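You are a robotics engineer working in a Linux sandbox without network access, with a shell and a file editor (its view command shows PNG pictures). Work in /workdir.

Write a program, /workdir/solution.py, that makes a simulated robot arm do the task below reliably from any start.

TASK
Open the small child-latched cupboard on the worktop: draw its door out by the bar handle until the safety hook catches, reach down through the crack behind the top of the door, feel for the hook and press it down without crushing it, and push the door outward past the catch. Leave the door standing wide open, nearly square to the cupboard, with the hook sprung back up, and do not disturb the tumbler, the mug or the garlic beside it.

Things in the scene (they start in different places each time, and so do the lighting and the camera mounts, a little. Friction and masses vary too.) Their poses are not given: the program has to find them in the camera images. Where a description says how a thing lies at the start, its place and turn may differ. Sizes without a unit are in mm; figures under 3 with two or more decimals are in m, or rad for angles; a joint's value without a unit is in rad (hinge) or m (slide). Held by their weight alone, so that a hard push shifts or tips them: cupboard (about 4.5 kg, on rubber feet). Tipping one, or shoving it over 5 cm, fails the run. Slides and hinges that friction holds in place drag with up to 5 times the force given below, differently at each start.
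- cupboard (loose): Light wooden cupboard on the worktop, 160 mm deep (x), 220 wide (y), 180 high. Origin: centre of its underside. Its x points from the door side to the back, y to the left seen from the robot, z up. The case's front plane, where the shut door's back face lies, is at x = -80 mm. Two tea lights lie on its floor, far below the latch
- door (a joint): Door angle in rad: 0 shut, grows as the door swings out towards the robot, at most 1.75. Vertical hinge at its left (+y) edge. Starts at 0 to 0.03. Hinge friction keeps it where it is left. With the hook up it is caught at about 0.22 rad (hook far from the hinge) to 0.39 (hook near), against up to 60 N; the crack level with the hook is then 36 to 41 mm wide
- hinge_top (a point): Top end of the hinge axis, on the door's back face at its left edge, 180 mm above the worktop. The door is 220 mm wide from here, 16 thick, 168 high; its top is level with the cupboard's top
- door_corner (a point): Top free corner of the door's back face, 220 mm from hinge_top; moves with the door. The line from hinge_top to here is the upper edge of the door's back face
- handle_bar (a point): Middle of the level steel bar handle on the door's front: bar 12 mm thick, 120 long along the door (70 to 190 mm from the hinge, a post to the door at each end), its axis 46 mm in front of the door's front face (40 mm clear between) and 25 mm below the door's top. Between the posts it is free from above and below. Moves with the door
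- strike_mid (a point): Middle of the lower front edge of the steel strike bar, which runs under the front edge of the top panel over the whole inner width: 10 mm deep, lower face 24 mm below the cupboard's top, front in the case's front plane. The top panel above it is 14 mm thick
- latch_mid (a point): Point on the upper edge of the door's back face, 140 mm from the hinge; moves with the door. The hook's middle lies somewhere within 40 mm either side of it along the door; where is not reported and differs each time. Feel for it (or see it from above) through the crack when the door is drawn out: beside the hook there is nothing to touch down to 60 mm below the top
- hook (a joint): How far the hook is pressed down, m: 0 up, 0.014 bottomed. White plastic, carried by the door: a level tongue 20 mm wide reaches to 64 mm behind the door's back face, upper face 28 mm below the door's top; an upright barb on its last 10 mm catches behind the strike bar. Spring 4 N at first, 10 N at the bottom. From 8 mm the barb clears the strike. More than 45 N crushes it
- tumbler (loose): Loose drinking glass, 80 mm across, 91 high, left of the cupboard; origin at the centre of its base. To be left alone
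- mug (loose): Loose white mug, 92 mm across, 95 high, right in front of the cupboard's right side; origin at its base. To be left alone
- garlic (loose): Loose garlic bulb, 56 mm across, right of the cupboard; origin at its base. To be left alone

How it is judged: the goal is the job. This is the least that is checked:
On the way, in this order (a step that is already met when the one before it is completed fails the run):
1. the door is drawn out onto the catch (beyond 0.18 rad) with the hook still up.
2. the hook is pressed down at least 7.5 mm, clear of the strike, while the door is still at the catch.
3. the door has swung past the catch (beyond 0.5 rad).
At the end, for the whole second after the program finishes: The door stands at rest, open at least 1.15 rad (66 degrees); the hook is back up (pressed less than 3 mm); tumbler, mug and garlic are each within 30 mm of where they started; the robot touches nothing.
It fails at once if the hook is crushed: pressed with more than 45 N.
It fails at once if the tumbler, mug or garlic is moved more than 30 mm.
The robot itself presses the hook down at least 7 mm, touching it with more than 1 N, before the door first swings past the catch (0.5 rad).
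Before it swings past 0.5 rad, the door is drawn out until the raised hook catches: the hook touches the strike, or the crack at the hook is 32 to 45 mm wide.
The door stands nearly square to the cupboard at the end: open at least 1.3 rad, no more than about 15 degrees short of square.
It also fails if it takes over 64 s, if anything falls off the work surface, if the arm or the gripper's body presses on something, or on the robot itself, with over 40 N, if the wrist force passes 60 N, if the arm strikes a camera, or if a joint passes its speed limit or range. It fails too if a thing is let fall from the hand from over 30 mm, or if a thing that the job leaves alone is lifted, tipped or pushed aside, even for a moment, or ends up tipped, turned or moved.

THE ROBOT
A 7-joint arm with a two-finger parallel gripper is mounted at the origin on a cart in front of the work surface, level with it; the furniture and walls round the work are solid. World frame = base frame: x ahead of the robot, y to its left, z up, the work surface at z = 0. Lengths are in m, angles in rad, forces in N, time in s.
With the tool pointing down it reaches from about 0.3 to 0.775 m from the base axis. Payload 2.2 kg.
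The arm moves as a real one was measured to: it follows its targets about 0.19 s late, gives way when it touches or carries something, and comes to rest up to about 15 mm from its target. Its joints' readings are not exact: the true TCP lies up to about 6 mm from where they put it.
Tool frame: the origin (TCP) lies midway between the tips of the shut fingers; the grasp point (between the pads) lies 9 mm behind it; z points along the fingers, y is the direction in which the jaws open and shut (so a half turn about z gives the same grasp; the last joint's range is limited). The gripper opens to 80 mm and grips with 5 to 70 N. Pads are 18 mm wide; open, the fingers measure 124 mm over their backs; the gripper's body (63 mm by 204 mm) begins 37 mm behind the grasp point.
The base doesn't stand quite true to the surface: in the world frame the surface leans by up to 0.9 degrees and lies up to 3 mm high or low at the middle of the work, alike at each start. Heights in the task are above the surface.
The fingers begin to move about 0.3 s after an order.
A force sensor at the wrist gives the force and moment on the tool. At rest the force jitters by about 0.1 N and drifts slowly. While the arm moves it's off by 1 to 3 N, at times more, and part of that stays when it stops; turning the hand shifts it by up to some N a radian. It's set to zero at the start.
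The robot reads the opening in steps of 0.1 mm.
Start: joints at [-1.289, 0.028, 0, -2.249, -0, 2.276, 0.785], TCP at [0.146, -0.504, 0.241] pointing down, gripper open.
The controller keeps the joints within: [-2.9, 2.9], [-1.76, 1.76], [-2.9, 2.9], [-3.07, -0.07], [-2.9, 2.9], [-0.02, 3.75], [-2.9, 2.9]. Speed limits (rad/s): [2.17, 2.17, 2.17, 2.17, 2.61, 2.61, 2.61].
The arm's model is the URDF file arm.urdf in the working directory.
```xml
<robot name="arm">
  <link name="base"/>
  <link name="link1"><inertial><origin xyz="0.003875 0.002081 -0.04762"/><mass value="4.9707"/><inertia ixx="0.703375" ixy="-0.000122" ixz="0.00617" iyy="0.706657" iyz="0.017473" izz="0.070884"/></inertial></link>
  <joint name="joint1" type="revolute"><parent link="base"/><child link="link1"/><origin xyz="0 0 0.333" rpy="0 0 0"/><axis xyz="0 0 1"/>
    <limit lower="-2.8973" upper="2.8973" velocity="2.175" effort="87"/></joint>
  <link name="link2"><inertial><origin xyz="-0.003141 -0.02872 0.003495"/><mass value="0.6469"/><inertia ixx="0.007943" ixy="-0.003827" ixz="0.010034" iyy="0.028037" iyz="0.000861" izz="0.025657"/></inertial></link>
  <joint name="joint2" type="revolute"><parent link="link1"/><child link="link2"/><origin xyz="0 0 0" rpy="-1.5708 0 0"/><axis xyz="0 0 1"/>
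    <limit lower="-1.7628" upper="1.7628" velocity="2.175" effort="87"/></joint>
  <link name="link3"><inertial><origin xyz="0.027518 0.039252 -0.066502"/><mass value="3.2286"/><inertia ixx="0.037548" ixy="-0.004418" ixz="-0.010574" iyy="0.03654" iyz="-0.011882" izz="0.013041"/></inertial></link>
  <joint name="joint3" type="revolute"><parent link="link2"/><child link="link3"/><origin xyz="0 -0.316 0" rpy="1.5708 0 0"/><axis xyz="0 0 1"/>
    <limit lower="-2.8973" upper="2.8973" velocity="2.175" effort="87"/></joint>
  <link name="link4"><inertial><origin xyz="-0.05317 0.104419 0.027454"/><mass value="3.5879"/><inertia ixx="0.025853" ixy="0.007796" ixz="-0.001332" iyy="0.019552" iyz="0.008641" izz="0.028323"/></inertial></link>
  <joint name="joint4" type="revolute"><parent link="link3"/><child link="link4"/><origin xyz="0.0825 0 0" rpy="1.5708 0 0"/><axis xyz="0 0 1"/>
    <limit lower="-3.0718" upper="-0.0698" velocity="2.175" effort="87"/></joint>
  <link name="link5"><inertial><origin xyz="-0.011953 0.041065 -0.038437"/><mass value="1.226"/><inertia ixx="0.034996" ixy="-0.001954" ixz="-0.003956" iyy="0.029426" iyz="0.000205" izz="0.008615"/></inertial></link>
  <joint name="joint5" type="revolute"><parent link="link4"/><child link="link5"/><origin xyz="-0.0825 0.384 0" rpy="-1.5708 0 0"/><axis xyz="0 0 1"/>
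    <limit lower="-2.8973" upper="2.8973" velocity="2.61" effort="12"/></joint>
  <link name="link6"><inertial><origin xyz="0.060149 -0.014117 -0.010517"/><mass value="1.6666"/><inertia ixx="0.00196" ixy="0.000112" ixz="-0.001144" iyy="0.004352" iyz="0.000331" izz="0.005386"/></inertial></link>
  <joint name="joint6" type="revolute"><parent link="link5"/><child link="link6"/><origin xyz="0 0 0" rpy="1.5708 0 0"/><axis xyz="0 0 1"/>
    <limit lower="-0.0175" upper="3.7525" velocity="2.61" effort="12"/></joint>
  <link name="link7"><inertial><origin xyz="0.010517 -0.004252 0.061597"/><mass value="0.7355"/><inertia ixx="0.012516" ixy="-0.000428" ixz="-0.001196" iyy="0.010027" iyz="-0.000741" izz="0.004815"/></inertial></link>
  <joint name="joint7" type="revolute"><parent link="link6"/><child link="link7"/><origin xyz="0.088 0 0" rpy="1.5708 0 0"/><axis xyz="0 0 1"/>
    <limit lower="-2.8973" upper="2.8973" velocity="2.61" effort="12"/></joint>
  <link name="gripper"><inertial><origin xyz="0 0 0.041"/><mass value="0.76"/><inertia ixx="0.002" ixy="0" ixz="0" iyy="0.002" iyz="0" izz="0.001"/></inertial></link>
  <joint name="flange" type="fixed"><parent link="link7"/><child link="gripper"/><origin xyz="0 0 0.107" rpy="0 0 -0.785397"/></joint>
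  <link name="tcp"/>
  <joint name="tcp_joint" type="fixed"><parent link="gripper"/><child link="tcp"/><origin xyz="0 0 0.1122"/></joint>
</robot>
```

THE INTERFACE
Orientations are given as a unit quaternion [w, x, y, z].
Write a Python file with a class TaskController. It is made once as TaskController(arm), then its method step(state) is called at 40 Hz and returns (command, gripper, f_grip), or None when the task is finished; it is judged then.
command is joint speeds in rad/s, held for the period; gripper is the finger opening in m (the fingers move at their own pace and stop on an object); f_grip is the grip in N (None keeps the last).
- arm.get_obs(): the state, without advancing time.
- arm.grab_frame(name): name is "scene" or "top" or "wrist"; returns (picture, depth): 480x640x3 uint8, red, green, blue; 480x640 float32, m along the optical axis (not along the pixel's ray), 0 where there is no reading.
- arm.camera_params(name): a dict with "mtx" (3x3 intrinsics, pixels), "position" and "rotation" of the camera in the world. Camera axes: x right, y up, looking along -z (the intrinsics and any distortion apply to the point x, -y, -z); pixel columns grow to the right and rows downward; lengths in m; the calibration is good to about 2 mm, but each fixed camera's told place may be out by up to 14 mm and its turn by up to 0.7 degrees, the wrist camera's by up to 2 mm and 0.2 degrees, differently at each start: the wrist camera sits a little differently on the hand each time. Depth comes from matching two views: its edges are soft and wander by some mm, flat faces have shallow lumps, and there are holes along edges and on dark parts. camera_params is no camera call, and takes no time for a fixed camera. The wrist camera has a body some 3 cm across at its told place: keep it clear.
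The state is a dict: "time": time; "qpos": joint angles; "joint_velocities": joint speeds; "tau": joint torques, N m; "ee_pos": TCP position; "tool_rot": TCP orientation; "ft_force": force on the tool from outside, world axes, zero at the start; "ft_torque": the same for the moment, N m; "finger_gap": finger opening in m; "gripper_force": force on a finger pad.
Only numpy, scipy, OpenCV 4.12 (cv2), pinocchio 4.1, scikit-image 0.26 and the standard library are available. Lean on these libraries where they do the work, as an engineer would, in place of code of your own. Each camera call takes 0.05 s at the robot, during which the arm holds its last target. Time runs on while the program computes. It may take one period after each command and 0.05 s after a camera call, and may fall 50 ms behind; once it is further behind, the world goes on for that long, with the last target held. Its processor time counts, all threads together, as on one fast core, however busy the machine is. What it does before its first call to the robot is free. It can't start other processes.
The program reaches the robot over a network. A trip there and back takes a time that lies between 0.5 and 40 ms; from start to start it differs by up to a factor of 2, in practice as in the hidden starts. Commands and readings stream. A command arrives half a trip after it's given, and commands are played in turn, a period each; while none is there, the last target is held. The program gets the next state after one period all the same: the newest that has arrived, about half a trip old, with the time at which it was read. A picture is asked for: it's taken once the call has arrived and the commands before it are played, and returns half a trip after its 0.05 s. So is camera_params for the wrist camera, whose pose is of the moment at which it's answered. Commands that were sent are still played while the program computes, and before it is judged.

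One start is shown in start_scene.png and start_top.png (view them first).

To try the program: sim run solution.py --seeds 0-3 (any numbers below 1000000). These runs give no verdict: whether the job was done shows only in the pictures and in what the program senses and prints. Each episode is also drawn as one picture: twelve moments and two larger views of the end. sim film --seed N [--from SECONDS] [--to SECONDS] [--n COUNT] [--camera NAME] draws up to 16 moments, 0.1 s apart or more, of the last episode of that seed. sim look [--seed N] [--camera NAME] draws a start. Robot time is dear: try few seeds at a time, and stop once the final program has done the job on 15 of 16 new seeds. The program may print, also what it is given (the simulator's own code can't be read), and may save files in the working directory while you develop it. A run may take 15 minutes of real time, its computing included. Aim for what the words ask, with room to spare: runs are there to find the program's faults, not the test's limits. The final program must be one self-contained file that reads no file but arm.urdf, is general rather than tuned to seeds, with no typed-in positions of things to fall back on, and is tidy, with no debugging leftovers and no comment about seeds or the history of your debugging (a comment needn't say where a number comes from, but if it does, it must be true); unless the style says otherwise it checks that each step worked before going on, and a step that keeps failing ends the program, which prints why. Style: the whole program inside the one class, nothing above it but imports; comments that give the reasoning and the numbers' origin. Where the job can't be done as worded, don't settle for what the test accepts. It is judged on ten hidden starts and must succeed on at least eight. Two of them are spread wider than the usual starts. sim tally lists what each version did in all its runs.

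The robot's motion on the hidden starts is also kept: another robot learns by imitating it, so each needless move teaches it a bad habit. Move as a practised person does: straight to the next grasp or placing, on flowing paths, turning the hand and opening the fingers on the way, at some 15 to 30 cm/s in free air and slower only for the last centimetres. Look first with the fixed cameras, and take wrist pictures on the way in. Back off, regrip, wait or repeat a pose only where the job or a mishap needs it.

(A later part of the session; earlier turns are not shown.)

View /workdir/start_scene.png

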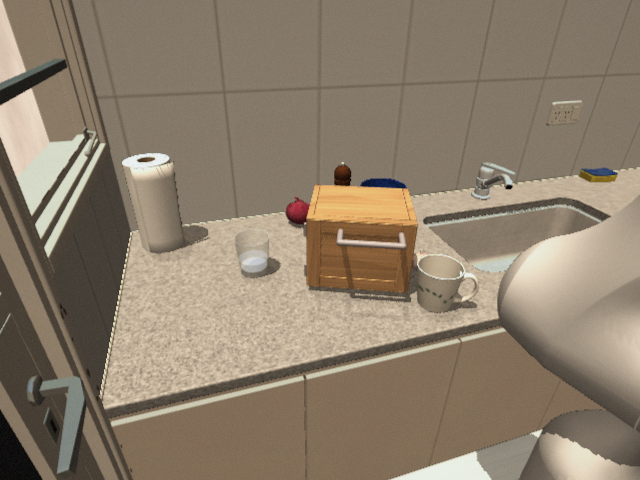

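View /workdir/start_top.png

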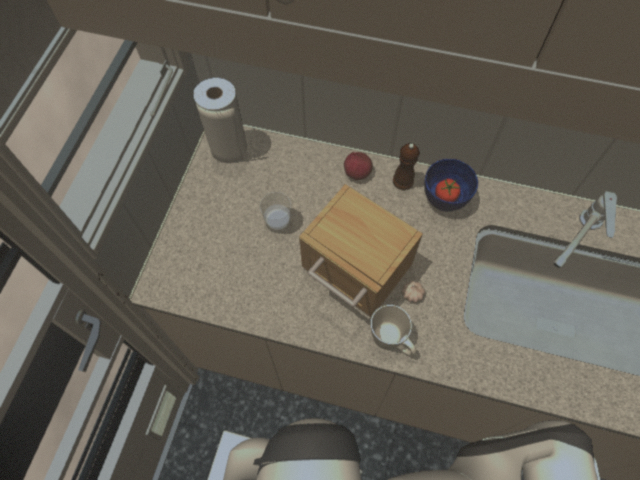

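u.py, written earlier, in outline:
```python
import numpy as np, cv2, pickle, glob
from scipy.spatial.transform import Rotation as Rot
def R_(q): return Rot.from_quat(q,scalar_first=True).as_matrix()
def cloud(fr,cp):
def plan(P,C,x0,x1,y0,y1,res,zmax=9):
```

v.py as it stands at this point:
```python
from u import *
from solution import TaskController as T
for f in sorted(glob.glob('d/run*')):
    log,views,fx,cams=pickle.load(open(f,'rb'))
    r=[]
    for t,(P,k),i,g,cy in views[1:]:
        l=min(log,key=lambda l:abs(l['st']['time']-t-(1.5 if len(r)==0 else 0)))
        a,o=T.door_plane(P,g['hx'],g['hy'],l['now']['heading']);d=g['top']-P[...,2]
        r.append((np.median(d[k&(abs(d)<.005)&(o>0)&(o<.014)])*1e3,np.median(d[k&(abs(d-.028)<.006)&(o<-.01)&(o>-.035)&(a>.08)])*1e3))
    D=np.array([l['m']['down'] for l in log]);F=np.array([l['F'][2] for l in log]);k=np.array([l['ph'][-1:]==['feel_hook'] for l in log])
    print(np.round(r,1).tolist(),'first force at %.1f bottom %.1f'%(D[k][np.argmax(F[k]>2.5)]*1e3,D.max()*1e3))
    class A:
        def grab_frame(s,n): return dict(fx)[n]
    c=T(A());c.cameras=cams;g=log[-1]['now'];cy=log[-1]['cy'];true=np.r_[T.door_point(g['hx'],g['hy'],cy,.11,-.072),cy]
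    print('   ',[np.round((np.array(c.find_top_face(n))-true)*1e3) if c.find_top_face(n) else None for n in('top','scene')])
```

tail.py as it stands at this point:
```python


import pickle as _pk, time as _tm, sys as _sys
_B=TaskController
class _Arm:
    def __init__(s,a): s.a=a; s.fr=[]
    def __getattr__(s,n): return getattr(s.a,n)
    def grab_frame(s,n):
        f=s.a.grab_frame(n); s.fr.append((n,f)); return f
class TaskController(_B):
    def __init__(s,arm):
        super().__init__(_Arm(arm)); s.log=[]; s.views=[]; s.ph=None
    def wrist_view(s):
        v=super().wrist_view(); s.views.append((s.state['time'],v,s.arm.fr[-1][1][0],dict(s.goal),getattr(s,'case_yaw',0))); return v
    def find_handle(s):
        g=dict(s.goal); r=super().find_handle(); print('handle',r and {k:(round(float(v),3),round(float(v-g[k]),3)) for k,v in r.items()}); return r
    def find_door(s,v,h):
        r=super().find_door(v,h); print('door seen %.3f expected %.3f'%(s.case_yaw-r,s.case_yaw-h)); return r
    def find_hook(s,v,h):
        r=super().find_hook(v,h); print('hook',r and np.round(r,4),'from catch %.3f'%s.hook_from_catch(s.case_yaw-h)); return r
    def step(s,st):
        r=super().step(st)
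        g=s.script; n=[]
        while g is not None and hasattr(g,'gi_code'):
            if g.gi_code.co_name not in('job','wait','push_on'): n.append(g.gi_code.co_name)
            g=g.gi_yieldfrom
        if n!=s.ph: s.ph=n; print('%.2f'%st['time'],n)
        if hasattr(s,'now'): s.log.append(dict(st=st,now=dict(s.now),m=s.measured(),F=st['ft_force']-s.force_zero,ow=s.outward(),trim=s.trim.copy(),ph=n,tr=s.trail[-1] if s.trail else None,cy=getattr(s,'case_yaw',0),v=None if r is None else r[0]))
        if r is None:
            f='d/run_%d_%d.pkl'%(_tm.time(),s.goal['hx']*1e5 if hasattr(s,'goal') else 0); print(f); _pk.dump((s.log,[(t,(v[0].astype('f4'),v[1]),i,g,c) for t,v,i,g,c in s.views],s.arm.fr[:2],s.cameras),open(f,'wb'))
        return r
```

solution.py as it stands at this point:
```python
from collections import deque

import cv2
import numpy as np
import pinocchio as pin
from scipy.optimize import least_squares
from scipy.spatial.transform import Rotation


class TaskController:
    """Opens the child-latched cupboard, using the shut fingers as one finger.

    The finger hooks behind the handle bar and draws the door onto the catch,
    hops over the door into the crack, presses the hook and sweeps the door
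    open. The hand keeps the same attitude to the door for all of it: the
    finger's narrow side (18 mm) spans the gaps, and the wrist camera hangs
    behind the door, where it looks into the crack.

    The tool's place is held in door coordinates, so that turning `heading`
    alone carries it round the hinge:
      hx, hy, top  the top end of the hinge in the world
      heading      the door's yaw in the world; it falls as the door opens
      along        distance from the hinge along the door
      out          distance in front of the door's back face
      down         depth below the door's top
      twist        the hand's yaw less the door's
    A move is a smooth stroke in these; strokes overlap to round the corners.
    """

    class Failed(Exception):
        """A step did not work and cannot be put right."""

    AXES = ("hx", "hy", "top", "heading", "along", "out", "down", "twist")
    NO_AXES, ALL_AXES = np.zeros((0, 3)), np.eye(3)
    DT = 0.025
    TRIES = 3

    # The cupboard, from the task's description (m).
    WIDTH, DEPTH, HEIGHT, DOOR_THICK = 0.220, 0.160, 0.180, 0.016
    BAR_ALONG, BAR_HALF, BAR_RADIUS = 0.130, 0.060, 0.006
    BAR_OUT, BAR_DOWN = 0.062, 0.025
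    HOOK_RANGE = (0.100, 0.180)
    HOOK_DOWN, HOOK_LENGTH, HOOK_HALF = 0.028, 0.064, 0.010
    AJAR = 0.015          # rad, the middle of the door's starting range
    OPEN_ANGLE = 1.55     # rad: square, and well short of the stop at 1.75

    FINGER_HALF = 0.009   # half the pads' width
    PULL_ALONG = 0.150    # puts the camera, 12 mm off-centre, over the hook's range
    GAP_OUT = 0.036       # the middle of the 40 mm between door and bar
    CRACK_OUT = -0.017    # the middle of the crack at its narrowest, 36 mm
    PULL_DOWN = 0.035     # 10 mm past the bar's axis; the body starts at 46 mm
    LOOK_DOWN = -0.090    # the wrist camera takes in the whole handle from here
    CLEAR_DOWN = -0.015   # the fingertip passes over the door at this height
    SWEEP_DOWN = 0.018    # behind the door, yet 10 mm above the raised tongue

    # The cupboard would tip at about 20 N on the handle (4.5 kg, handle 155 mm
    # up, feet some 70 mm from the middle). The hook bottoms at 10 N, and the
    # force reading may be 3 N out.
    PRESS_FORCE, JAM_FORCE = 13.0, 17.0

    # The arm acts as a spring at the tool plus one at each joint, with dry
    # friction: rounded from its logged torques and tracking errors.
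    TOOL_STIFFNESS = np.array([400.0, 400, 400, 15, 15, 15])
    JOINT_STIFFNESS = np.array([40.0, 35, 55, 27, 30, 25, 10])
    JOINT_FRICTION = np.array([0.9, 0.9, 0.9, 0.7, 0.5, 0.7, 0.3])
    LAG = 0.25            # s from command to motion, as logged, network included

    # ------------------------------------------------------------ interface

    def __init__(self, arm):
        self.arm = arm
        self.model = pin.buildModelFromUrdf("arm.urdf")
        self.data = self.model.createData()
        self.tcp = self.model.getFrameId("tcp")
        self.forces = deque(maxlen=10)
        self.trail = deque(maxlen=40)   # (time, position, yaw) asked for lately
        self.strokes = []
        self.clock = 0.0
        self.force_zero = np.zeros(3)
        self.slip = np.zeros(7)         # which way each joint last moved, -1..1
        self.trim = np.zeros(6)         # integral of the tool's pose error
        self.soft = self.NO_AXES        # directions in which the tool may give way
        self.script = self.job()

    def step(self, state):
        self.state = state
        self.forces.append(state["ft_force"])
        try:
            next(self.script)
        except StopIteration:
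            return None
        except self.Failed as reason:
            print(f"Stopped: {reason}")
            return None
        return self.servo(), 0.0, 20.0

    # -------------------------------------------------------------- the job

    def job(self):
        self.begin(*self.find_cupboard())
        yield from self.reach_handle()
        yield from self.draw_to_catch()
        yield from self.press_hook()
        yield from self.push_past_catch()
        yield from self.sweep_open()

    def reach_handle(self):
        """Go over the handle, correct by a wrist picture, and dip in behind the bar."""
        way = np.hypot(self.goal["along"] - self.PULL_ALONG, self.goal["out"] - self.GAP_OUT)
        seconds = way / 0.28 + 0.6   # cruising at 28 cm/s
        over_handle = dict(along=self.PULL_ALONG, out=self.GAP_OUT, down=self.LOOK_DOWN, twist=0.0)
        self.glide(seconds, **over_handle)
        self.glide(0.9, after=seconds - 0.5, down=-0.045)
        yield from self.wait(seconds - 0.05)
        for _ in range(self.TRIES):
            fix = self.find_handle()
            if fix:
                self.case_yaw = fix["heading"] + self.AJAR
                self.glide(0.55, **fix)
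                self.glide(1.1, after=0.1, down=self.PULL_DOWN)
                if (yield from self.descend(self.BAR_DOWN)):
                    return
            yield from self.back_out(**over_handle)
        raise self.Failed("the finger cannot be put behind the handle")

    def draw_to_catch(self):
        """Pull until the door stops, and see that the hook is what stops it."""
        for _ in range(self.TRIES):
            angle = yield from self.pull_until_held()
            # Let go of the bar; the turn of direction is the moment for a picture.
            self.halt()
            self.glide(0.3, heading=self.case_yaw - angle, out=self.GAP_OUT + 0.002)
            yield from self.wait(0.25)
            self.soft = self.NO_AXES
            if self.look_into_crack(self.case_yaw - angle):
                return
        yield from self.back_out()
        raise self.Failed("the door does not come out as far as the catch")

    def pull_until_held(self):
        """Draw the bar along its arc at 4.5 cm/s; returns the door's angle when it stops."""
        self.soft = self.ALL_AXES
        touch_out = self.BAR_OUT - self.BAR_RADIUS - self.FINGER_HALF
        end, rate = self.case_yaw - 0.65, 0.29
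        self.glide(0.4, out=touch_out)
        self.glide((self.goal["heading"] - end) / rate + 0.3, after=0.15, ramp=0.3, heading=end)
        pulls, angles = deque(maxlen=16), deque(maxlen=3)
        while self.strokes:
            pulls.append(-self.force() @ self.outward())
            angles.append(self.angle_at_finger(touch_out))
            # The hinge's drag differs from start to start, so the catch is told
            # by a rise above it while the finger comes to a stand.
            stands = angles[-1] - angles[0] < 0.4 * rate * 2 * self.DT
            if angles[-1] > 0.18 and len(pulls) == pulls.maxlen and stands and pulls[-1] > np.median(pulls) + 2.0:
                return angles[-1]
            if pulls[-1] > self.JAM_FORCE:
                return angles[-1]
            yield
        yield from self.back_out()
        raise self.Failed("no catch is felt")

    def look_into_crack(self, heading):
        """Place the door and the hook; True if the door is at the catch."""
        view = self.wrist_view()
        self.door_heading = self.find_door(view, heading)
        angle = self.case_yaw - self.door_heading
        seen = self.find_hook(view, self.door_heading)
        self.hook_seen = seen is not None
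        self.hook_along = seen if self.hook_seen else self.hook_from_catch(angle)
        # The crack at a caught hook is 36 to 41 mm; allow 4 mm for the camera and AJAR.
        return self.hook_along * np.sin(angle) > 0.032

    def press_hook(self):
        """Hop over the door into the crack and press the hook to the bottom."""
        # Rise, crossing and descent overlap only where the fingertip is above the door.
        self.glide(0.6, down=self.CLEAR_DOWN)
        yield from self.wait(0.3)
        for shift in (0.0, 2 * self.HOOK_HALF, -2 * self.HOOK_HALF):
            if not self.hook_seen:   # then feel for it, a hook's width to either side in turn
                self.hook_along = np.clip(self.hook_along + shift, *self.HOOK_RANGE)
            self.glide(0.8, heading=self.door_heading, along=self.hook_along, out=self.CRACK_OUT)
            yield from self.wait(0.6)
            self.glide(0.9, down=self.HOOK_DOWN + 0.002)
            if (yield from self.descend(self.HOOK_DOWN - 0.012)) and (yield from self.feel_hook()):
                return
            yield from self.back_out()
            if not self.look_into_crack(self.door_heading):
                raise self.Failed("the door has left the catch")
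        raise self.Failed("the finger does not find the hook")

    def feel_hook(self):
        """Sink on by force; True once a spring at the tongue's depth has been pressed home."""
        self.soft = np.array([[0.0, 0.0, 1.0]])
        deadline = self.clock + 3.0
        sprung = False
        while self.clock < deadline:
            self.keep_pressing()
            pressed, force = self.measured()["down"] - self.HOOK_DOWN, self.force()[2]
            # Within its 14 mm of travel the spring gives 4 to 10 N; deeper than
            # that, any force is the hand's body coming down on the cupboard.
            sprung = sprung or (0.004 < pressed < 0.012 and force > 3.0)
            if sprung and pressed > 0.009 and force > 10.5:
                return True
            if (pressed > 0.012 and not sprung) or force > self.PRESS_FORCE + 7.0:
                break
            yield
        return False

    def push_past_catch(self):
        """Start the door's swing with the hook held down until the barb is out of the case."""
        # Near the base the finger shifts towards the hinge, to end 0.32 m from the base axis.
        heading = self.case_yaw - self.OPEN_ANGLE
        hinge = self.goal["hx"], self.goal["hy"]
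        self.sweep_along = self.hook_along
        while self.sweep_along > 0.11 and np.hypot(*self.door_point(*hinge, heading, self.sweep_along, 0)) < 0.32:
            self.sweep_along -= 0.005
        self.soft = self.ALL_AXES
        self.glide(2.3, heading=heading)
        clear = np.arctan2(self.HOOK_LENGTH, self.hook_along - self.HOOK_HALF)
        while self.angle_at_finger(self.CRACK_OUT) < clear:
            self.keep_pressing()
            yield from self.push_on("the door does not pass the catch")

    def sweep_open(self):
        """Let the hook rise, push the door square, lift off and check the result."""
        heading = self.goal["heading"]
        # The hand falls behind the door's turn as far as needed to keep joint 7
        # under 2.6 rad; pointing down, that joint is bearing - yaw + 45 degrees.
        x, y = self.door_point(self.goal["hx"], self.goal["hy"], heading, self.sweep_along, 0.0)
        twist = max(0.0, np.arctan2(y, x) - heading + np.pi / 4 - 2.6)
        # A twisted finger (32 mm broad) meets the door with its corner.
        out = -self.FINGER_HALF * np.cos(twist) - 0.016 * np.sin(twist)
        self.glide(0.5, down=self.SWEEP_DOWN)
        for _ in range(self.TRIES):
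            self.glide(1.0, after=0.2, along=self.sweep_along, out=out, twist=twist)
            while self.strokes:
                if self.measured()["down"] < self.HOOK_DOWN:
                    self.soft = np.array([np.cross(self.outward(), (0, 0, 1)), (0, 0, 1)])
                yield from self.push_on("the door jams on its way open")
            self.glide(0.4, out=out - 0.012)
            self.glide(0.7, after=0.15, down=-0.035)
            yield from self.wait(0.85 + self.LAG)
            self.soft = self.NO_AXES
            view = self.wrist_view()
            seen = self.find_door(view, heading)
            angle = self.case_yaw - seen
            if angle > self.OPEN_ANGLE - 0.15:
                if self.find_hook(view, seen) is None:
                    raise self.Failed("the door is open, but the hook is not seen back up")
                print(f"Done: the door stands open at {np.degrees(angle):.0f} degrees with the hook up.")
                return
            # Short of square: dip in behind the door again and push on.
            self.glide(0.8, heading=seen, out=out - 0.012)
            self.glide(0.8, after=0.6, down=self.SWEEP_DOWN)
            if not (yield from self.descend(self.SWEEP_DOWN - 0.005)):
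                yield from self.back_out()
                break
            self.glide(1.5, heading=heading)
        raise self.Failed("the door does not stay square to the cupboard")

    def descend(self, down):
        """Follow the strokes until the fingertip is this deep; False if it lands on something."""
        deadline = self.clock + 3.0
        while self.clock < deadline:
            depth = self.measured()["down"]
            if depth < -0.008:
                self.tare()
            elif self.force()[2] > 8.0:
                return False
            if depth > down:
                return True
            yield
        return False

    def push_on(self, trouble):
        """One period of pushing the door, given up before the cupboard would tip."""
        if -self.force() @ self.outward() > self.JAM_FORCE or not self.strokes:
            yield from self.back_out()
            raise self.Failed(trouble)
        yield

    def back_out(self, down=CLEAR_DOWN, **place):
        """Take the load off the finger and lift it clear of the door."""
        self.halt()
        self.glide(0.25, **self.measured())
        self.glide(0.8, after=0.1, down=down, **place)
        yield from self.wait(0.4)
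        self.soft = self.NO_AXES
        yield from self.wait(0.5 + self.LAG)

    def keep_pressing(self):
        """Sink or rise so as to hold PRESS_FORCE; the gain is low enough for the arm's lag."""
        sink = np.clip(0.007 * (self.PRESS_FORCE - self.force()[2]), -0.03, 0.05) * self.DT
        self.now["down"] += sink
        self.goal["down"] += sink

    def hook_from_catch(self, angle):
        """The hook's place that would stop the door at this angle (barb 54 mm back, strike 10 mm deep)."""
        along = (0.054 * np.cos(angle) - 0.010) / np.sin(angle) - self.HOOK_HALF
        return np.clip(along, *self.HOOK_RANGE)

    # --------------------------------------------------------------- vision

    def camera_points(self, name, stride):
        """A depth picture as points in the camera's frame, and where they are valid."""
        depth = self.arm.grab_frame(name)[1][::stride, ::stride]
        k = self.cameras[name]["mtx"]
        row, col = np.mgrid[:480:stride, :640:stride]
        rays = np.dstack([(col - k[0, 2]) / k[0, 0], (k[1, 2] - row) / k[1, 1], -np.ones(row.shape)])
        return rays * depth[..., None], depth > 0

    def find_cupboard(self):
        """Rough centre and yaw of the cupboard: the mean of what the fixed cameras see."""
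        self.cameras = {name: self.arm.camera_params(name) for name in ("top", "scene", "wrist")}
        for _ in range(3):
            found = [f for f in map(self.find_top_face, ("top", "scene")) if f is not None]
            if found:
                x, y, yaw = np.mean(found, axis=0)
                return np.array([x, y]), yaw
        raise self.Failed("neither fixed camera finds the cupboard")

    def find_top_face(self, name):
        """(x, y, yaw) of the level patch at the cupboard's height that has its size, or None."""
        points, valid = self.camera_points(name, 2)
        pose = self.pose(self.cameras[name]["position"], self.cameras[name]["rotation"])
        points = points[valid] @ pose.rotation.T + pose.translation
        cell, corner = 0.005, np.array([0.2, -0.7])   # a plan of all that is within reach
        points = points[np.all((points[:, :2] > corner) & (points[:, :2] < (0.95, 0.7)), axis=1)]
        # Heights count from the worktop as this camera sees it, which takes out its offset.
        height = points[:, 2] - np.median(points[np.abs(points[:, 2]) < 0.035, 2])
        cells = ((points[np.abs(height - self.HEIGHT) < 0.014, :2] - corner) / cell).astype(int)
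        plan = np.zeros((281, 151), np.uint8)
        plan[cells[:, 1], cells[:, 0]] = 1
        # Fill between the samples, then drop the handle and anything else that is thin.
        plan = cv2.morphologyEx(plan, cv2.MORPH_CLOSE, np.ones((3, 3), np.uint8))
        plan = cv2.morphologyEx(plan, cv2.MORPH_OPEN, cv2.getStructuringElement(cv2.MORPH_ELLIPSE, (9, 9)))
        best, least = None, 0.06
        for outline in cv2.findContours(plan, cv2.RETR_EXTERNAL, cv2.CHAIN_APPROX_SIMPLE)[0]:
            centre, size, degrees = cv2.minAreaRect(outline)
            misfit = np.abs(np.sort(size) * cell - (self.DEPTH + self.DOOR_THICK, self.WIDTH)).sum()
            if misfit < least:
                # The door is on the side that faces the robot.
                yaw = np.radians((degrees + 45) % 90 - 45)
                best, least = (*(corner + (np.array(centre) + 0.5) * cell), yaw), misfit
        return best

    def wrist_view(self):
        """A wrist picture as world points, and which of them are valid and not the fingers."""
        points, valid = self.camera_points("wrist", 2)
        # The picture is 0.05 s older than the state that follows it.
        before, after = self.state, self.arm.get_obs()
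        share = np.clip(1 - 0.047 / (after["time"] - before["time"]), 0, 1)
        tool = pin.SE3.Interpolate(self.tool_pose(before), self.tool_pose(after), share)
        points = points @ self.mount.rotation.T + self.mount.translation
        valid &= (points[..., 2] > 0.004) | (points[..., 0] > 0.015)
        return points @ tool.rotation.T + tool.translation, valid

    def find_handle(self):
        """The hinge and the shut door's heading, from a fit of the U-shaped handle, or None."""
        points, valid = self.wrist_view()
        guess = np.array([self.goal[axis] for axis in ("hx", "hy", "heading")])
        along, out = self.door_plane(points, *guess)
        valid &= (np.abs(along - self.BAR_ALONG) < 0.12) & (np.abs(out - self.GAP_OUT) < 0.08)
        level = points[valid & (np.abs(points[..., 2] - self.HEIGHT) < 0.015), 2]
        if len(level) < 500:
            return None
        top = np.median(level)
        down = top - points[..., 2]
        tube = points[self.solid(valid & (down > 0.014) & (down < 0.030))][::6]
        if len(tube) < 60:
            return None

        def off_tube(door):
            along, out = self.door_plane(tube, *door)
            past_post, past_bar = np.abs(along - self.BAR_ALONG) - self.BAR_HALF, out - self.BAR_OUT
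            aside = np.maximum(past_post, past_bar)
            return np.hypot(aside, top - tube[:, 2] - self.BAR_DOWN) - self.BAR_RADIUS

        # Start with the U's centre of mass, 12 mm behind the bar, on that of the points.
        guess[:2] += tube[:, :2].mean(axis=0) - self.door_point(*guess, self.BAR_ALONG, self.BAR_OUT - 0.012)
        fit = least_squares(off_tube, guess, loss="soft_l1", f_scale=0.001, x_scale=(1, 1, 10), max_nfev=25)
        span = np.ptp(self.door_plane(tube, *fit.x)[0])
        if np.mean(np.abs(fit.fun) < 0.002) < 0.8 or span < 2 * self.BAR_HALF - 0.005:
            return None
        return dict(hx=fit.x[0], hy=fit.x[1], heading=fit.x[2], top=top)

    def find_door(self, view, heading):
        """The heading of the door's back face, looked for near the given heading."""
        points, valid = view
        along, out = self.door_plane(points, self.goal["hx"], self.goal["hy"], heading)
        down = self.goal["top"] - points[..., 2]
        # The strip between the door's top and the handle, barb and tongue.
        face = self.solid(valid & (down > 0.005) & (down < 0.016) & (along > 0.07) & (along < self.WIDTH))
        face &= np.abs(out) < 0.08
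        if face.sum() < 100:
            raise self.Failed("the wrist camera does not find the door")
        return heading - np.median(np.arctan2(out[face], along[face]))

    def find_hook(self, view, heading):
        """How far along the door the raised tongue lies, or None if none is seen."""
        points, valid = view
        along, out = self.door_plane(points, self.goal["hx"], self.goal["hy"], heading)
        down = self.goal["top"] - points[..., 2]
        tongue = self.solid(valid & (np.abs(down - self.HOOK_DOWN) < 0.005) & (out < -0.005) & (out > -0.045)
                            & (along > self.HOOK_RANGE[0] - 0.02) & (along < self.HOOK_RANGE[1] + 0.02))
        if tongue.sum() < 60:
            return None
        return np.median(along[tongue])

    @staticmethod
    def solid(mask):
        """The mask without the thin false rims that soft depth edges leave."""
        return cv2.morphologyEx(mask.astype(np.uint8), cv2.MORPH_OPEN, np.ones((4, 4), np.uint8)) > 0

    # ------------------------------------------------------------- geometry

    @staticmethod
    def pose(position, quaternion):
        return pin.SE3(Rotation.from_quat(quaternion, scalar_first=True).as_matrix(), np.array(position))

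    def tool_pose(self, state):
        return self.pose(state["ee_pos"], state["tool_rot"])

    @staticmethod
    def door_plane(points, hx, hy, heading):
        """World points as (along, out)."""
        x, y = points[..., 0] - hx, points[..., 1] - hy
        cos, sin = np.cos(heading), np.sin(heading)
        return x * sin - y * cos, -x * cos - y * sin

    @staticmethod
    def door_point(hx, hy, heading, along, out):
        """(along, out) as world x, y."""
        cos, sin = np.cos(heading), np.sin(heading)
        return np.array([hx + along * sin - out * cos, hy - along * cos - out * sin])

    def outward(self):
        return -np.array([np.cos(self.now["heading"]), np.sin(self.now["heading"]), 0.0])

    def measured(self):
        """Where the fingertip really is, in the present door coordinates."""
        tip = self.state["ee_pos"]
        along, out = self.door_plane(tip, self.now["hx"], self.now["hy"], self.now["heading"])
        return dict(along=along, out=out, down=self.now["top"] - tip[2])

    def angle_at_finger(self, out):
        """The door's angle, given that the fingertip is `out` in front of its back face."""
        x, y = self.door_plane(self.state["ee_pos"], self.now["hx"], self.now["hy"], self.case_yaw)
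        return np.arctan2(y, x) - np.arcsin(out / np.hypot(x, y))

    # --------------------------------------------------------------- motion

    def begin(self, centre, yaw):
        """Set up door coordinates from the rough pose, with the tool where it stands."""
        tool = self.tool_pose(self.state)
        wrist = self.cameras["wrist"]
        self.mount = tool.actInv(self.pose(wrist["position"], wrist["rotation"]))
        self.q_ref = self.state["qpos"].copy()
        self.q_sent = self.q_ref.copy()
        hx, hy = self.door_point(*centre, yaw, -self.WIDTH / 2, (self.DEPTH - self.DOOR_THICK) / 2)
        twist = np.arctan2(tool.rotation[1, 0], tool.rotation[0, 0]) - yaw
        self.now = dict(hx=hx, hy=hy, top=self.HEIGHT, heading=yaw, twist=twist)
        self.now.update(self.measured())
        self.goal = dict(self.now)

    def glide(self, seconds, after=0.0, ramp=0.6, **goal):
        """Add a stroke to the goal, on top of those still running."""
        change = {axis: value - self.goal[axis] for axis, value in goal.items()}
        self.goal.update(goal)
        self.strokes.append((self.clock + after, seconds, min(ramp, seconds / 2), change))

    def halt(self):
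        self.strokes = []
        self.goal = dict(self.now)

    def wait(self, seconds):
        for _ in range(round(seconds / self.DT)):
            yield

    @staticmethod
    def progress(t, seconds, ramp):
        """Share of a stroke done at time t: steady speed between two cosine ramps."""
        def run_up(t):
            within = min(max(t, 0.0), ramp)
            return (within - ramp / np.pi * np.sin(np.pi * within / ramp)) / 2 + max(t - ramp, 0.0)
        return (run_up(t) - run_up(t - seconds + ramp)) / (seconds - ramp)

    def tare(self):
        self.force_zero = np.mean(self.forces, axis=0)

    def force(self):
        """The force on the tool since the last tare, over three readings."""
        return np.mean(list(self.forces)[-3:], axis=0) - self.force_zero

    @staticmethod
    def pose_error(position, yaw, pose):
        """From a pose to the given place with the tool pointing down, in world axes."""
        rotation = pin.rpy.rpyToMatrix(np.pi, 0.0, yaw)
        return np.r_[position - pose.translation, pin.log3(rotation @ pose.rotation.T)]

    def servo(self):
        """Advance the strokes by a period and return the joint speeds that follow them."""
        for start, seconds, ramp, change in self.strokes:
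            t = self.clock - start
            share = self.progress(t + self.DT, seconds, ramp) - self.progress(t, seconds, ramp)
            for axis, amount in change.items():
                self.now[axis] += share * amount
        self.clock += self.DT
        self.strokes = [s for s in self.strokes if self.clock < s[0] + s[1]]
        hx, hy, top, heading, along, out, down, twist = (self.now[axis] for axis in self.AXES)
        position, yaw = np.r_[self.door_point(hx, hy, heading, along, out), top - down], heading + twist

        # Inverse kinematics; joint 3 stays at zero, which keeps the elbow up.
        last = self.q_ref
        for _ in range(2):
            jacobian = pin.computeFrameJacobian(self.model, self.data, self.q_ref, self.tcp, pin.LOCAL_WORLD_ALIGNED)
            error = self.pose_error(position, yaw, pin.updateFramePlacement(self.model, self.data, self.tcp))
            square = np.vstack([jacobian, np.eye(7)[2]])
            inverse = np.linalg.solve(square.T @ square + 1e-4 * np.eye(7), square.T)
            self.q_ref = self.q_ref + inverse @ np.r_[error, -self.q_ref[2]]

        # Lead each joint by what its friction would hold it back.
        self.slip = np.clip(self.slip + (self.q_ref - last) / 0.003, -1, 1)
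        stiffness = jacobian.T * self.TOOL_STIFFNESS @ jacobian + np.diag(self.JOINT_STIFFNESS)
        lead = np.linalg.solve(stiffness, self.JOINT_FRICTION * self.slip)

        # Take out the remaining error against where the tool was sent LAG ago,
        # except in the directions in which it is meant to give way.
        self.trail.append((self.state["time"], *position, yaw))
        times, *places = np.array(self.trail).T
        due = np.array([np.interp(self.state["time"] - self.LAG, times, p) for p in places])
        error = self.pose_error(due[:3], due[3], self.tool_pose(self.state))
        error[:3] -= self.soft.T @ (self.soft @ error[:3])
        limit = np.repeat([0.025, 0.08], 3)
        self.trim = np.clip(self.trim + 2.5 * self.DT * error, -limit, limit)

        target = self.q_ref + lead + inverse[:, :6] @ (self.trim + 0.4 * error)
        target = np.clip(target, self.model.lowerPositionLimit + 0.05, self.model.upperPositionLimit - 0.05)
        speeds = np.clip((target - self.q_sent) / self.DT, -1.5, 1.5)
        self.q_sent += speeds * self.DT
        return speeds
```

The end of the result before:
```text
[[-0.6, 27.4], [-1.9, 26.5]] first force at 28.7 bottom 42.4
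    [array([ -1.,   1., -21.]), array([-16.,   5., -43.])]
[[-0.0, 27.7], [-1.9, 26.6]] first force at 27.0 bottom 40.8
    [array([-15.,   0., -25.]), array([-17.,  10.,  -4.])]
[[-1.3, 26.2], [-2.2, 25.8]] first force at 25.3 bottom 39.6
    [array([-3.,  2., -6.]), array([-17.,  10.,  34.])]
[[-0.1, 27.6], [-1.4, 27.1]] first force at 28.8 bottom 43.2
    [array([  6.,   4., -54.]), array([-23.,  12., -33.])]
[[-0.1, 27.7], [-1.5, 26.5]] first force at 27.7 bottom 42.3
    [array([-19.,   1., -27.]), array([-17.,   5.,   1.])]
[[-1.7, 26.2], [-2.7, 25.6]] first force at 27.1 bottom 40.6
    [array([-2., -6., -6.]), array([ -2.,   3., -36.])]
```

```bash
cd /workdir; cat > ed.py <<'E'
s=open('solution.py').read()
def rep(a,b):
    global s
    assert s.count(a)==1,a
    s=s.replace(a,b)
def cut(a,b,new):
    global s
    s=s[:s.index(a)]+new+s[s.index(b):]
cut('    def find_door(','    @staticmethod\n    def solid','''    def find_door(self, view, heading):
        """The door's heading, looked for near the given one, and the height of its top here."""
        points, valid = view
        hinge = self.goal["hx"], self.goal["hy"]
        along, out = self.door_plane(points, *hinge, heading)
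        down = self.goal["top"] - points[..., 2]
        valid = valid & (along > 0.07) & (along < self.WIDTH) & (np.abs(out) < 0.08)
        # The strip of the back face that lies higher than handle, barb and tongue.
        face = self.solid(valid & (down > 0.005) & (down < 0.016))
        if face.sum() < 100:
            raise self.Failed("the wrist camera does not find the door")
        heading -= np.median(np.arctan2(out[face], along[face]))
        # The worktop's lean shifts the top by a millimetre or two as the door swings.
        out = self.door_plane(points, *hinge, heading)[1]
        edge = valid & (np.abs(down) < 0.008) & (np.abs(out - self.DOOR_THICK / 2) < 0.005)
        return heading, np.median(points[edge, 2]) if edge.sum() > 100 else self.goal["top"]

    def find_hook(self, view, heading, top):
        """The tongue's place along the door and how far it is pressed, or None if it is not seen."""
        points, valid = view
        along, out = self.door_plane(points, self.goal["hx"], self.goal["hy"], heading)
        pressed = top - points[..., 2] - self.HOOK_DOWN
        # Between the door's face and the barb, anywhere in the hook's range.
        tongue = self.solid(valid & (np.abs(pressed) < 0.005) & (out < -0.005) & (out > -0.045)
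                            & (along > self.HOOK_RANGE[0] - 0.02) & (along < self.HOOK_RANGE[1] + 0.02))
        if tongue.sum() < 60:
            return None
        return np.median(along[tongue]), np.median(pressed[tongue])

''')
rep("self.door_heading = self.find_door(view, heading)","self.door_heading, self.door_top = self.find_door(view, heading)")
rep('''        seen = self.find_hook(view, self.door_heading)
        self.hook_seen = seen is not None
        self.hook_along = seen if''','''        hook = self.find_hook(view, self.door_heading, self.door_top)
        self.hook_seen = hook is not None
        self.hook_along = hook[0] if''')
rep("self.glide(0.8, heading=self.door_heading, along","self.glide(0.8, heading=self.door_heading, top=self.door_top, along")
rep("seen = self.find_door(view, heading)","seen, top = self.find_door(view, heading)")
rep("                if self.find_hook(view, seen) is None:\n","                hook = self.find_hook(view, seen, top)\n                if hook is None or hook[1] > 0.003:\n")
rep("if sprung and pressed > 0.009 and force > 10.5:","if sprung and pressed > 0.008 and force > 10.5:")
rep('''            # Within its 14 mm of travel the spring gives 4 to 10 N; deeper than
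            # that, any force is the hand's body coming down on the cupboard.
''','''            # The spring gives 4 to 10 N over its 14 mm, so more means it is home.
            # Force met only deeper down is the hand's body touching the cupboard.
''')
rep("(32 mm broad)","(some 32 mm broad)")
rep('''        self.script = self.job()
''','''        # Filled in as the job goes on.
        self.state = self.cameras = self.mount = None   # mount: wrist camera in the tool frame
        self.now = self.goal = None                     # door coordinates: asked for, and aimed at
        self.q_ref = self.q_sent = None                 # joints: wanted, and the arm's target
        self.case_yaw = self.door_heading = self.door_top = None
        self.hook_seen = self.hook_along = self.sweep_along = None
        self.script = self.job()
''')
rep("        return self.servo(), 0.0, 20.0","        return self.servo(), 0.0, 20.0   # the fingers shut on the way and stay shut")
rep('''    def halt(self):
''','''    def halt(self):
        """Drop all strokes where they are."""
''')
rep("        self.soft = self.ALL_AXES\n        touch_out","        self.soft = self.ALL_AXES   # the hinge guides the finger; correcting would only strain it\n        touch_out")
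rep("        end, rate = self.case_yaw - 0.65, 0.29\n","        # The stroke runs past the widest catch (0.39 rad) by more than the arm lags and gives.\n        end, rate = self.case_yaw - 0.65, 0.29\n")
rep('''                if self.measured()["down"] < self.HOOK_DOWN:
''','''                # Once off the tongue, hold the door's angle exactly, but do not rub along the door.
                if self.measured()["down"] < self.HOOK_DOWN:
''')
rep("        self.glide(2.3, heading=heading)\n","        self.glide(2.3, heading=heading)\n        # At this angle the tongue's last corner crosses the case's front plane.\n")
rep('''            if depth < -0.008:
                self.tare()
''','''            if depth < -0.008:
                self.tare()   # still in free air; the reading drifts as the arm moves
''')
rep("        # except in the directions in which it is meant to give way.\n","        # except in the directions in which it is meant to give way. The gains\n        # (2.5 /s integral, 0.4 proportional) are kept low because of that lag.\n")
rep("-1.5, 1.5)\n","-1.5, 1.5)   # the lowest limit is 2.17 rad/s\n")
open('solution.py','w').write(s)
s=open('tail.py').read()
cut("    def find_door(","    def step(",'''    def find_door(s,v,h):
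        r=super().find_door(v,h); print('door seen %.3f expected %.3f dtop %.1f'%(s.case_yaw-r[0],s.case_yaw-h,(r[1]-s.goal['top'])*1e3)); return r
    def find_hook(s,v,h,t):
        r=super().find_hook(v,h,t); print('hook',r and 'along %.1f pressed %.1f'%(r[0]*1e3,r[1]*1e3)); return r
''')
s=s.replace("if hasattr(s,'now')","if s.now").replace("if hasattr(s,'goal')","if s.goal").replace("'d/run_%d_%d.pkl'","'d/run_%d_%d.pkl'")
open('tail.py','w').write(s)
E
python3 ed.py
cat > v.py <<'E'
from u import *
from solution import TaskController as T
for f in sorted(glob.glob('d/run*')):
    log,views,fx,cams=pickle.load(open(f,'rb'));c=T(None)
    for t,v,i,g,cy in views[1:]:
        c.goal=g;h,top=c.find_door(v,g['heading']);print(round(cy-h,3),round((top-g['top'])*1e3,1),np.round(np.array(c.find_hook(v,h,top))*1e3,1),end=' | ')
    print()
# joint ranges at extreme placings
import pinocchio as pin
for hx,hy,yaw in[(.42,.05,.5),(.42,.3,-.5),(.42,.15,0),(.72,.3,-.5),(.72,-.05,.5)]:
  for s in(.11,.18):
    c=T(None);q=np.array([0,0,0,-2.2,0,2.2,.785]);h=yaw-1.55;a=s
    while a>.11 and np.hypot(*T.door_point(hx,hy,h,a,0))<.32:a-=.005
    x,y=T.door_point(hx,hy,h,a,-.02);tw=max(0,np.arctan2(y,x)-h+np.pi/4-2.6)
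    for _ in range(60):
        J=pin.computeFrameJacobian(c.model,c.data,q,c.tcp,pin.LOCAL_WORLD_ALIGNED);e=T.pose_error(np.r_[x,y,.16],h+tw,pin.updateFramePlacement(c.model,c.data,c.tcp))
        q=q+.3*np.linalg.solve(np.vstack([J,np.eye(7)[2]]),np.r_[e,-q[2]])
    print(hx,hy,yaw,round(a,3),round(tw,2),q.round(2))
E
python3 v.py; sed -n 1,260p solution.py
```

```text
0.249 0.8 [166.2   0.2] | 1.556 2.2 [165.1   0.7] | 
0.309 0.2 [ 1.279e+02 -1.000e-01] | 1.526 1.6 [126.6   0.2] | 
0.352 1.5 [108.8  -0.2] | 1.544 2.0 [105.4  -0.2] | 
0.237 0.3 [ 1.695e+02 -1.000e-01] | 1.546 1.6 [169.4   0.7] | 
0.253 0.2 [170.5  -0. ] | 1.566 2.0 [168.3   0.6] | 
0.297 1.9 [1.29e+02 1.00e-01] | 1.543 2.8 [127.7   0.4] | 
0.42 0.05 0.5 0.11 0 [-0.07 -0.34  0.   -2.92 -0.    2.57  1.77]
0.42 0.05 0.5 0.115 0 [-0.07 -0.36  0.   -2.93 -0.    2.57  1.76]
0.42 0.3 -0.5 0.11 1.05 [ 0.82  0.    0.   -2.54 -0.    2.54  2.6 ]
0.42 0.3 -0.5 0.18 1.2 [ 0.97 -0.03  0.   -2.58 -0.    2.55  2.6 ]
0.42 0.15 0 0.11 0.13 [ 0.39 -0.34  0.   -2.92 -0.    2.57  2.6 ]
0.42 0.15 0 0.135 0.15 [ 0.42 -0.43  0.   -2.99 -0.    2.56  2.6 ]
0.72 0.3 -0.5 0.11 0.73 [ 0.5   0.63  0.   -1.58 -0.    2.21  2.6 ]
0.72 0.3 -0.5 0.18 0.82 [ 0.59  0.52  0.   -1.76 -0.    2.28  2.6 ]
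0.72 -0.05 0.5 0.11 0 [-0.19  0.48  0.   -1.83 -0.    2.31  1.65]
0.72 -0.05 0.5 0.18 0 [-0.27  0.34  0.   -2.05 -0.    2.39  1.57]
from collections import deque

import cv2
import numpy as np
import pinocchio as pin
from scipy.optimize import least_squares
from scipy.spatial.transform import Rotation


class TaskController:
    """Opens the child-latched cupboard, using the shut fingers as one finger.

    The finger hooks behind the handle bar and draws the door onto the catch,
    hops over the door into the crack, presses the hook and sweeps the door
    open. The hand keeps the same attitude to the door for all of it: the
    finger's narrow side (18 mm) spans the gaps, and the wrist camera hangs
    behind the door, where it looks into the crack.

    The tool's place is held in door coordinates, so that turning `heading`
    alone carries it round the hinge:
      hx, hy, top  the top end of the hinge in the world
      heading      the door's yaw in the world; it falls as the door opens
      along        distance from the hinge along the door
      out          distance in front of the door's back face
      down         depth below the door's top
      twist        the hand's yaw less the door's
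    A move is a smooth stroke in these; strokes overlap to round the corners.
    """

    class Failed(Exception):
        """A step did not work and cannot be put right."""

    AXES = ("hx", "hy", "top", "heading", "along", "out", "down", "twist")
    NO_AXES, ALL_AXES = np.zeros((0, 3)), np.eye(3)
    DT = 0.025
    TRIES = 3

    # The cupboard, from the task's description (m).
    WIDTH, DEPTH, HEIGHT, DOOR_THICK = 0.220, 0.160, 0.180, 0.016
    BAR_ALONG, BAR_HALF, BAR_RADIUS = 0.130, 0.060, 0.006
    BAR_OUT, BAR_DOWN = 0.062, 0.025
    HOOK_RANGE = (0.100, 0.180)
    HOOK_DOWN, HOOK_LENGTH, HOOK_HALF = 0.028, 0.064, 0.010
    AJAR = 0.015          # rad, the middle of the door's starting range
    OPEN_ANGLE = 1.55     # rad: square, and well short of the stop at 1.75

    FINGER_HALF = 0.009   # half the pads' width
    PULL_ALONG = 0.150    # puts the camera, 12 mm off-centre, over the hook's range
    GAP_OUT = 0.036       # the middle of the 40 mm between door and bar
    CRACK_OUT = -0.017    # the middle of the crack at its narrowest, 36 mm
    PULL_DOWN = 0.035     # 10 mm past the bar's axis; the body starts at 46 mm
    LOOK_DOWN = -0.090    # the wrist camera takes in the whole handle from here
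    CLEAR_DOWN = -0.015   # the fingertip passes over the door at this height
    SWEEP_DOWN = 0.018    # behind the door, yet 10 mm above the raised tongue

    # The cupboard would tip at about 20 N on the handle (4.5 kg, handle 155 mm
    # up, feet some 70 mm from the middle). The hook bottoms at 10 N, and the
    # force reading may be 3 N out.
    PRESS_FORCE, JAM_FORCE = 13.0, 17.0

    # The arm acts as a spring at the tool plus one at each joint, with dry
    # friction: rounded from its logged torques and tracking errors.
    TOOL_STIFFNESS = np.array([400.0, 400, 400, 15, 15, 15])
    JOINT_STIFFNESS = np.array([40.0, 35, 55, 27, 30, 25, 10])
    JOINT_FRICTION = np.array([0.9, 0.9, 0.9, 0.7, 0.5, 0.7, 0.3])
    LAG = 0.25            # s from command to motion, as logged, network included

    # ------------------------------------------------------------ interface

    def __init__(self, arm):
        self.arm = arm
        self.model = pin.buildModelFromUrdf("arm.urdf")
        self.data = self.model.createData()
        self.tcp = self.model.getFrameId("tcp")
        self.forces = deque(maxlen=10)
        self.trail = deque(maxlen=40)   # (time, position, yaw) asked for lately
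        self.strokes = []
        self.clock = 0.0
        self.force_zero = np.zeros(3)
        self.slip = np.zeros(7)         # which way each joint last moved, -1..1
        self.trim = np.zeros(6)         # integral of the tool's pose error
        self.soft = self.NO_AXES        # directions in which the tool may give way
        # Filled in as the job goes on.
        self.state = self.cameras = self.mount = None   # mount: wrist camera in the tool frame
        self.now = self.goal = None                     # door coordinates: asked for, and aimed at
        self.q_ref = self.q_sent = None                 # joints: wanted, and the arm's target
        self.case_yaw = self.door_heading = self.door_top = None
        self.hook_seen = self.hook_along = self.sweep_along = None
        self.script = self.job()

    def step(self, state):
        self.state = state
        self.forces.append(state["ft_force"])
        try:
            next(self.script)
        except StopIteration:
            return None
        except self.Failed as reason:
            print(f"Stopped: {reason}")
            return None
        return self.servo(), 0.0, 20.0   # the fingers shut on the way and stay shut

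    # -------------------------------------------------------------- the job

    def job(self):
        self.begin(*self.find_cupboard())
        yield from self.reach_handle()
        yield from self.draw_to_catch()
        yield from self.press_hook()
        yield from self.push_past_catch()
        yield from self.sweep_open()

    def reach_handle(self):
        """Go over the handle, correct by a wrist picture, and dip in behind the bar."""
        way = np.hypot(self.goal["along"] - self.PULL_ALONG, self.goal["out"] - self.GAP_OUT)
        seconds = way / 0.28 + 0.6   # cruising at 28 cm/s
        over_handle = dict(along=self.PULL_ALONG, out=self.GAP_OUT, down=self.LOOK_DOWN, twist=0.0)
        self.glide(seconds, **over_handle)
        self.glide(0.9, after=seconds - 0.5, down=-0.045)
        yield from self.wait(seconds - 0.05)
        for _ in range(self.TRIES):
            fix = self.find_handle()
            if fix:
                self.case_yaw = fix["heading"] + self.AJAR
                self.glide(0.55, **fix)
                self.glide(1.1, after=0.1, down=self.PULL_DOWN)
                if (yield from self.descend(self.BAR_DOWN)):
                    return
            yield from self.back_out(**over_handle)
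        raise self.Failed("the finger cannot be put behind the handle")

    def draw_to_catch(self):
        """Pull until the door stops, and see that the hook is what stops it."""
        for _ in range(self.TRIES):
            angle = yield from self.pull_until_held()
            # Let go of the bar; the turn of direction is the moment for a picture.
            self.halt()
            self.glide(0.3, heading=self.case_yaw - angle, out=self.GAP_OUT + 0.002)
            yield from self.wait(0.25)
            self.soft = self.NO_AXES
            if self.look_into_crack(self.case_yaw - angle):
                return
        yield from self.back_out()
        raise self.Failed("the door does not come out as far as the catch")

    def pull_until_held(self):
        """Draw the bar along its arc at 4.5 cm/s; returns the door's angle when it stops."""
        self.soft = self.ALL_AXES   # the hinge guides the finger; correcting would only strain it
        touch_out = self.BAR_OUT - self.BAR_RADIUS - self.FINGER_HALF
        # The stroke runs past the widest catch (0.39 rad) by more than the arm lags and gives.
        end, rate = self.case_yaw - 0.65, 0.29
        self.glide(0.4, out=touch_out)
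        self.glide((self.goal["heading"] - end) / rate + 0.3, after=0.15, ramp=0.3, heading=end)
        pulls, angles = deque(maxlen=16), deque(maxlen=3)
        while self.strokes:
            pulls.append(-self.force() @ self.outward())
            angles.append(self.angle_at_finger(touch_out))
            # The hinge's drag differs from start to start, so the catch is told
            # by a rise above it while the finger comes to a stand.
            stands = angles[-1] - angles[0] < 0.4 * rate * 2 * self.DT
            if angles[-1] > 0.18 and len(pulls) == pulls.maxlen and stands and pulls[-1] > np.median(pulls) + 2.0:
                return angles[-1]
            if pulls[-1] > self.JAM_FORCE:
                return angles[-1]
            yield
        yield from self.back_out()
        raise self.Failed("no catch is felt")

    def look_into_crack(self, heading):
        """Place the door and the hook; True if the door is at the catch."""
        view = self.wrist_view()
        self.door_heading, self.door_top = self.find_door(view, heading)
        angle = self.case_yaw - self.door_heading
        hook = self.find_hook(view, self.door_heading, self.door_top)
        self.hook_seen = hook is not None
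        self.hook_along = hook[0] if self.hook_seen else self.hook_from_catch(angle)
        # The crack at a caught hook is 36 to 41 mm; allow 4 mm for the camera and AJAR.
        return self.hook_along * np.sin(angle) > 0.032

    def press_hook(self):
        """Hop over the door into the crack and press the hook to the bottom."""
        # Rise, crossing and descent overlap only where the fingertip is above the door.
        self.glide(0.6, down=self.CLEAR_DOWN)
        yield from self.wait(0.3)
        for shift in (0.0, 2 * self.HOOK_HALF, -2 * self.HOOK_HALF):
            if not self.hook_seen:   # then feel for it, a hook's width to either side in turn
                self.hook_along = np.clip(self.hook_along + shift, *self.HOOK_RANGE)
            self.glide(0.8, heading=self.door_heading, top=self.door_top, along=self.hook_along, out=self.CRACK_OUT)
            yield from self.wait(0.6)
            self.glide(0.9, down=self.HOOK_DOWN + 0.002)
            if (yield from self.descend(self.HOOK_DOWN - 0.012)) and (yield from self.feel_hook()):
                return
            yield from self.back_out()
            if not self.look_into_crack(self.door_heading):
                raise self.Failed("the door has left the catch")
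        raise self.Failed("the finger does not find the hook")

    def feel_hook(self):
        """Sink on by force; True once a spring at the tongue's depth has been pressed home."""
        self.soft = np.array([[0.0, 0.0, 1.0]])
        deadline = self.clock + 3.0
        sprung = False
        while self.clock < deadline:
            self.keep_pressing()
            pressed, force = self.measured()["down"] - self.HOOK_DOWN, self.force()[2]
            # The spring gives 4 to 10 N over its 14 mm, so more means it is home.
            # Force met only deeper down is the hand's body touching the cupboard.
            sprung = sprung or (0.004 < pressed < 0.012 and force > 3.0)
            if sprung and pressed > 0.008 and force > 10.5:
                return True
            if (pressed > 0.012 and not sprung) or force > self.PRESS_FORCE + 7.0:
                break
            yield
        return False

    def push_past_catch(self):
        """Start the door's swing with the hook held down until the barb is out of the case."""
        # Near the base the finger shifts towards the hinge, to end 0.32 m from the base axis.
        heading = self.case_yaw - self.OPEN_ANGLE
        hinge = self.goal["hx"], self.goal["hy"]
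        self.sweep_along = self.hook_along
        while self.sweep_along > 0.11 and np.hypot(*self.door_point(*hinge, heading, self.sweep_along, 0)) < 0.32:
            self.sweep_along -= 0.005
        self.soft = self.ALL_AXES
        self.glide(2.3, heading=heading)
        # At this angle the tongue's last corner crosses the case's front plane.
        clear = np.arctan2(self.HOOK_LENGTH, self.hook_along - self.HOOK_HALF)
        while self.angle_at_finger(self.CRACK_OUT) < clear:
            self.keep_pressing()
            yield from self.push_on("the door does not pass the catch")

    def sweep_open(self):
        """Let the hook rise, push the door square, lift off and check the result."""
        heading = self.goal["heading"]
        # The hand falls behind the door's turn as far as needed to keep joint 7
        # under 2.6 rad; pointing down, that joint is bearing - yaw + 45 degrees.
        x, y = self.door_point(self.goal["hx"], self.goal["hy"], heading, self.sweep_along, 0.0)
        twist = max(0.0, np.arctan2(y, x) - heading + np.pi / 4 - 2.6)
        # A twisted finger (some 32 mm broad) meets the door with its corner.
        out = -self.FINGER_HALF * np.cos(twist) - 0.016 * np.sin(twist)
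        self.glide(0.5, down=self.SWEEP_DOWN)
        for _ in range(self.TRIES):
            self.glide(1.0, after=0.2, along=self.sweep_along, out=out, twist=twist)
            while self.strokes:
                # Once off the tongue, hold the door's angle exactly, but do not rub along the door.
                if self.measured()["down"] < self.HOOK_DOWN:
                    self.soft = np.array([np.cross(self.outward(), (0, 0, 1)), (0, 0, 1)])
                yield from self.push_on("the door jams on its way open")
            self.glide(0.4, out=out - 0.012)
            self.glide(0.7, after=0.15, down=-0.035)
            yield from self.wait(0.85 + self.LAG)
            self.soft = self.NO_AXES
            view = self.wrist_view()
            seen, top = self.find_door(view, heading)
            angle = self.case_yaw - seen
            if angle > self.OPEN_ANGLE - 0.15:
                hook = self.find_hook(view, seen, top)
                if hook is None or hook[1] > 0.003:
                    raise self.Failed("the door is open, but the hook is not seen back up")
                print(f"Done: the door stands open at {np.degrees(angle):.0f} degrees with the hook up.")
```

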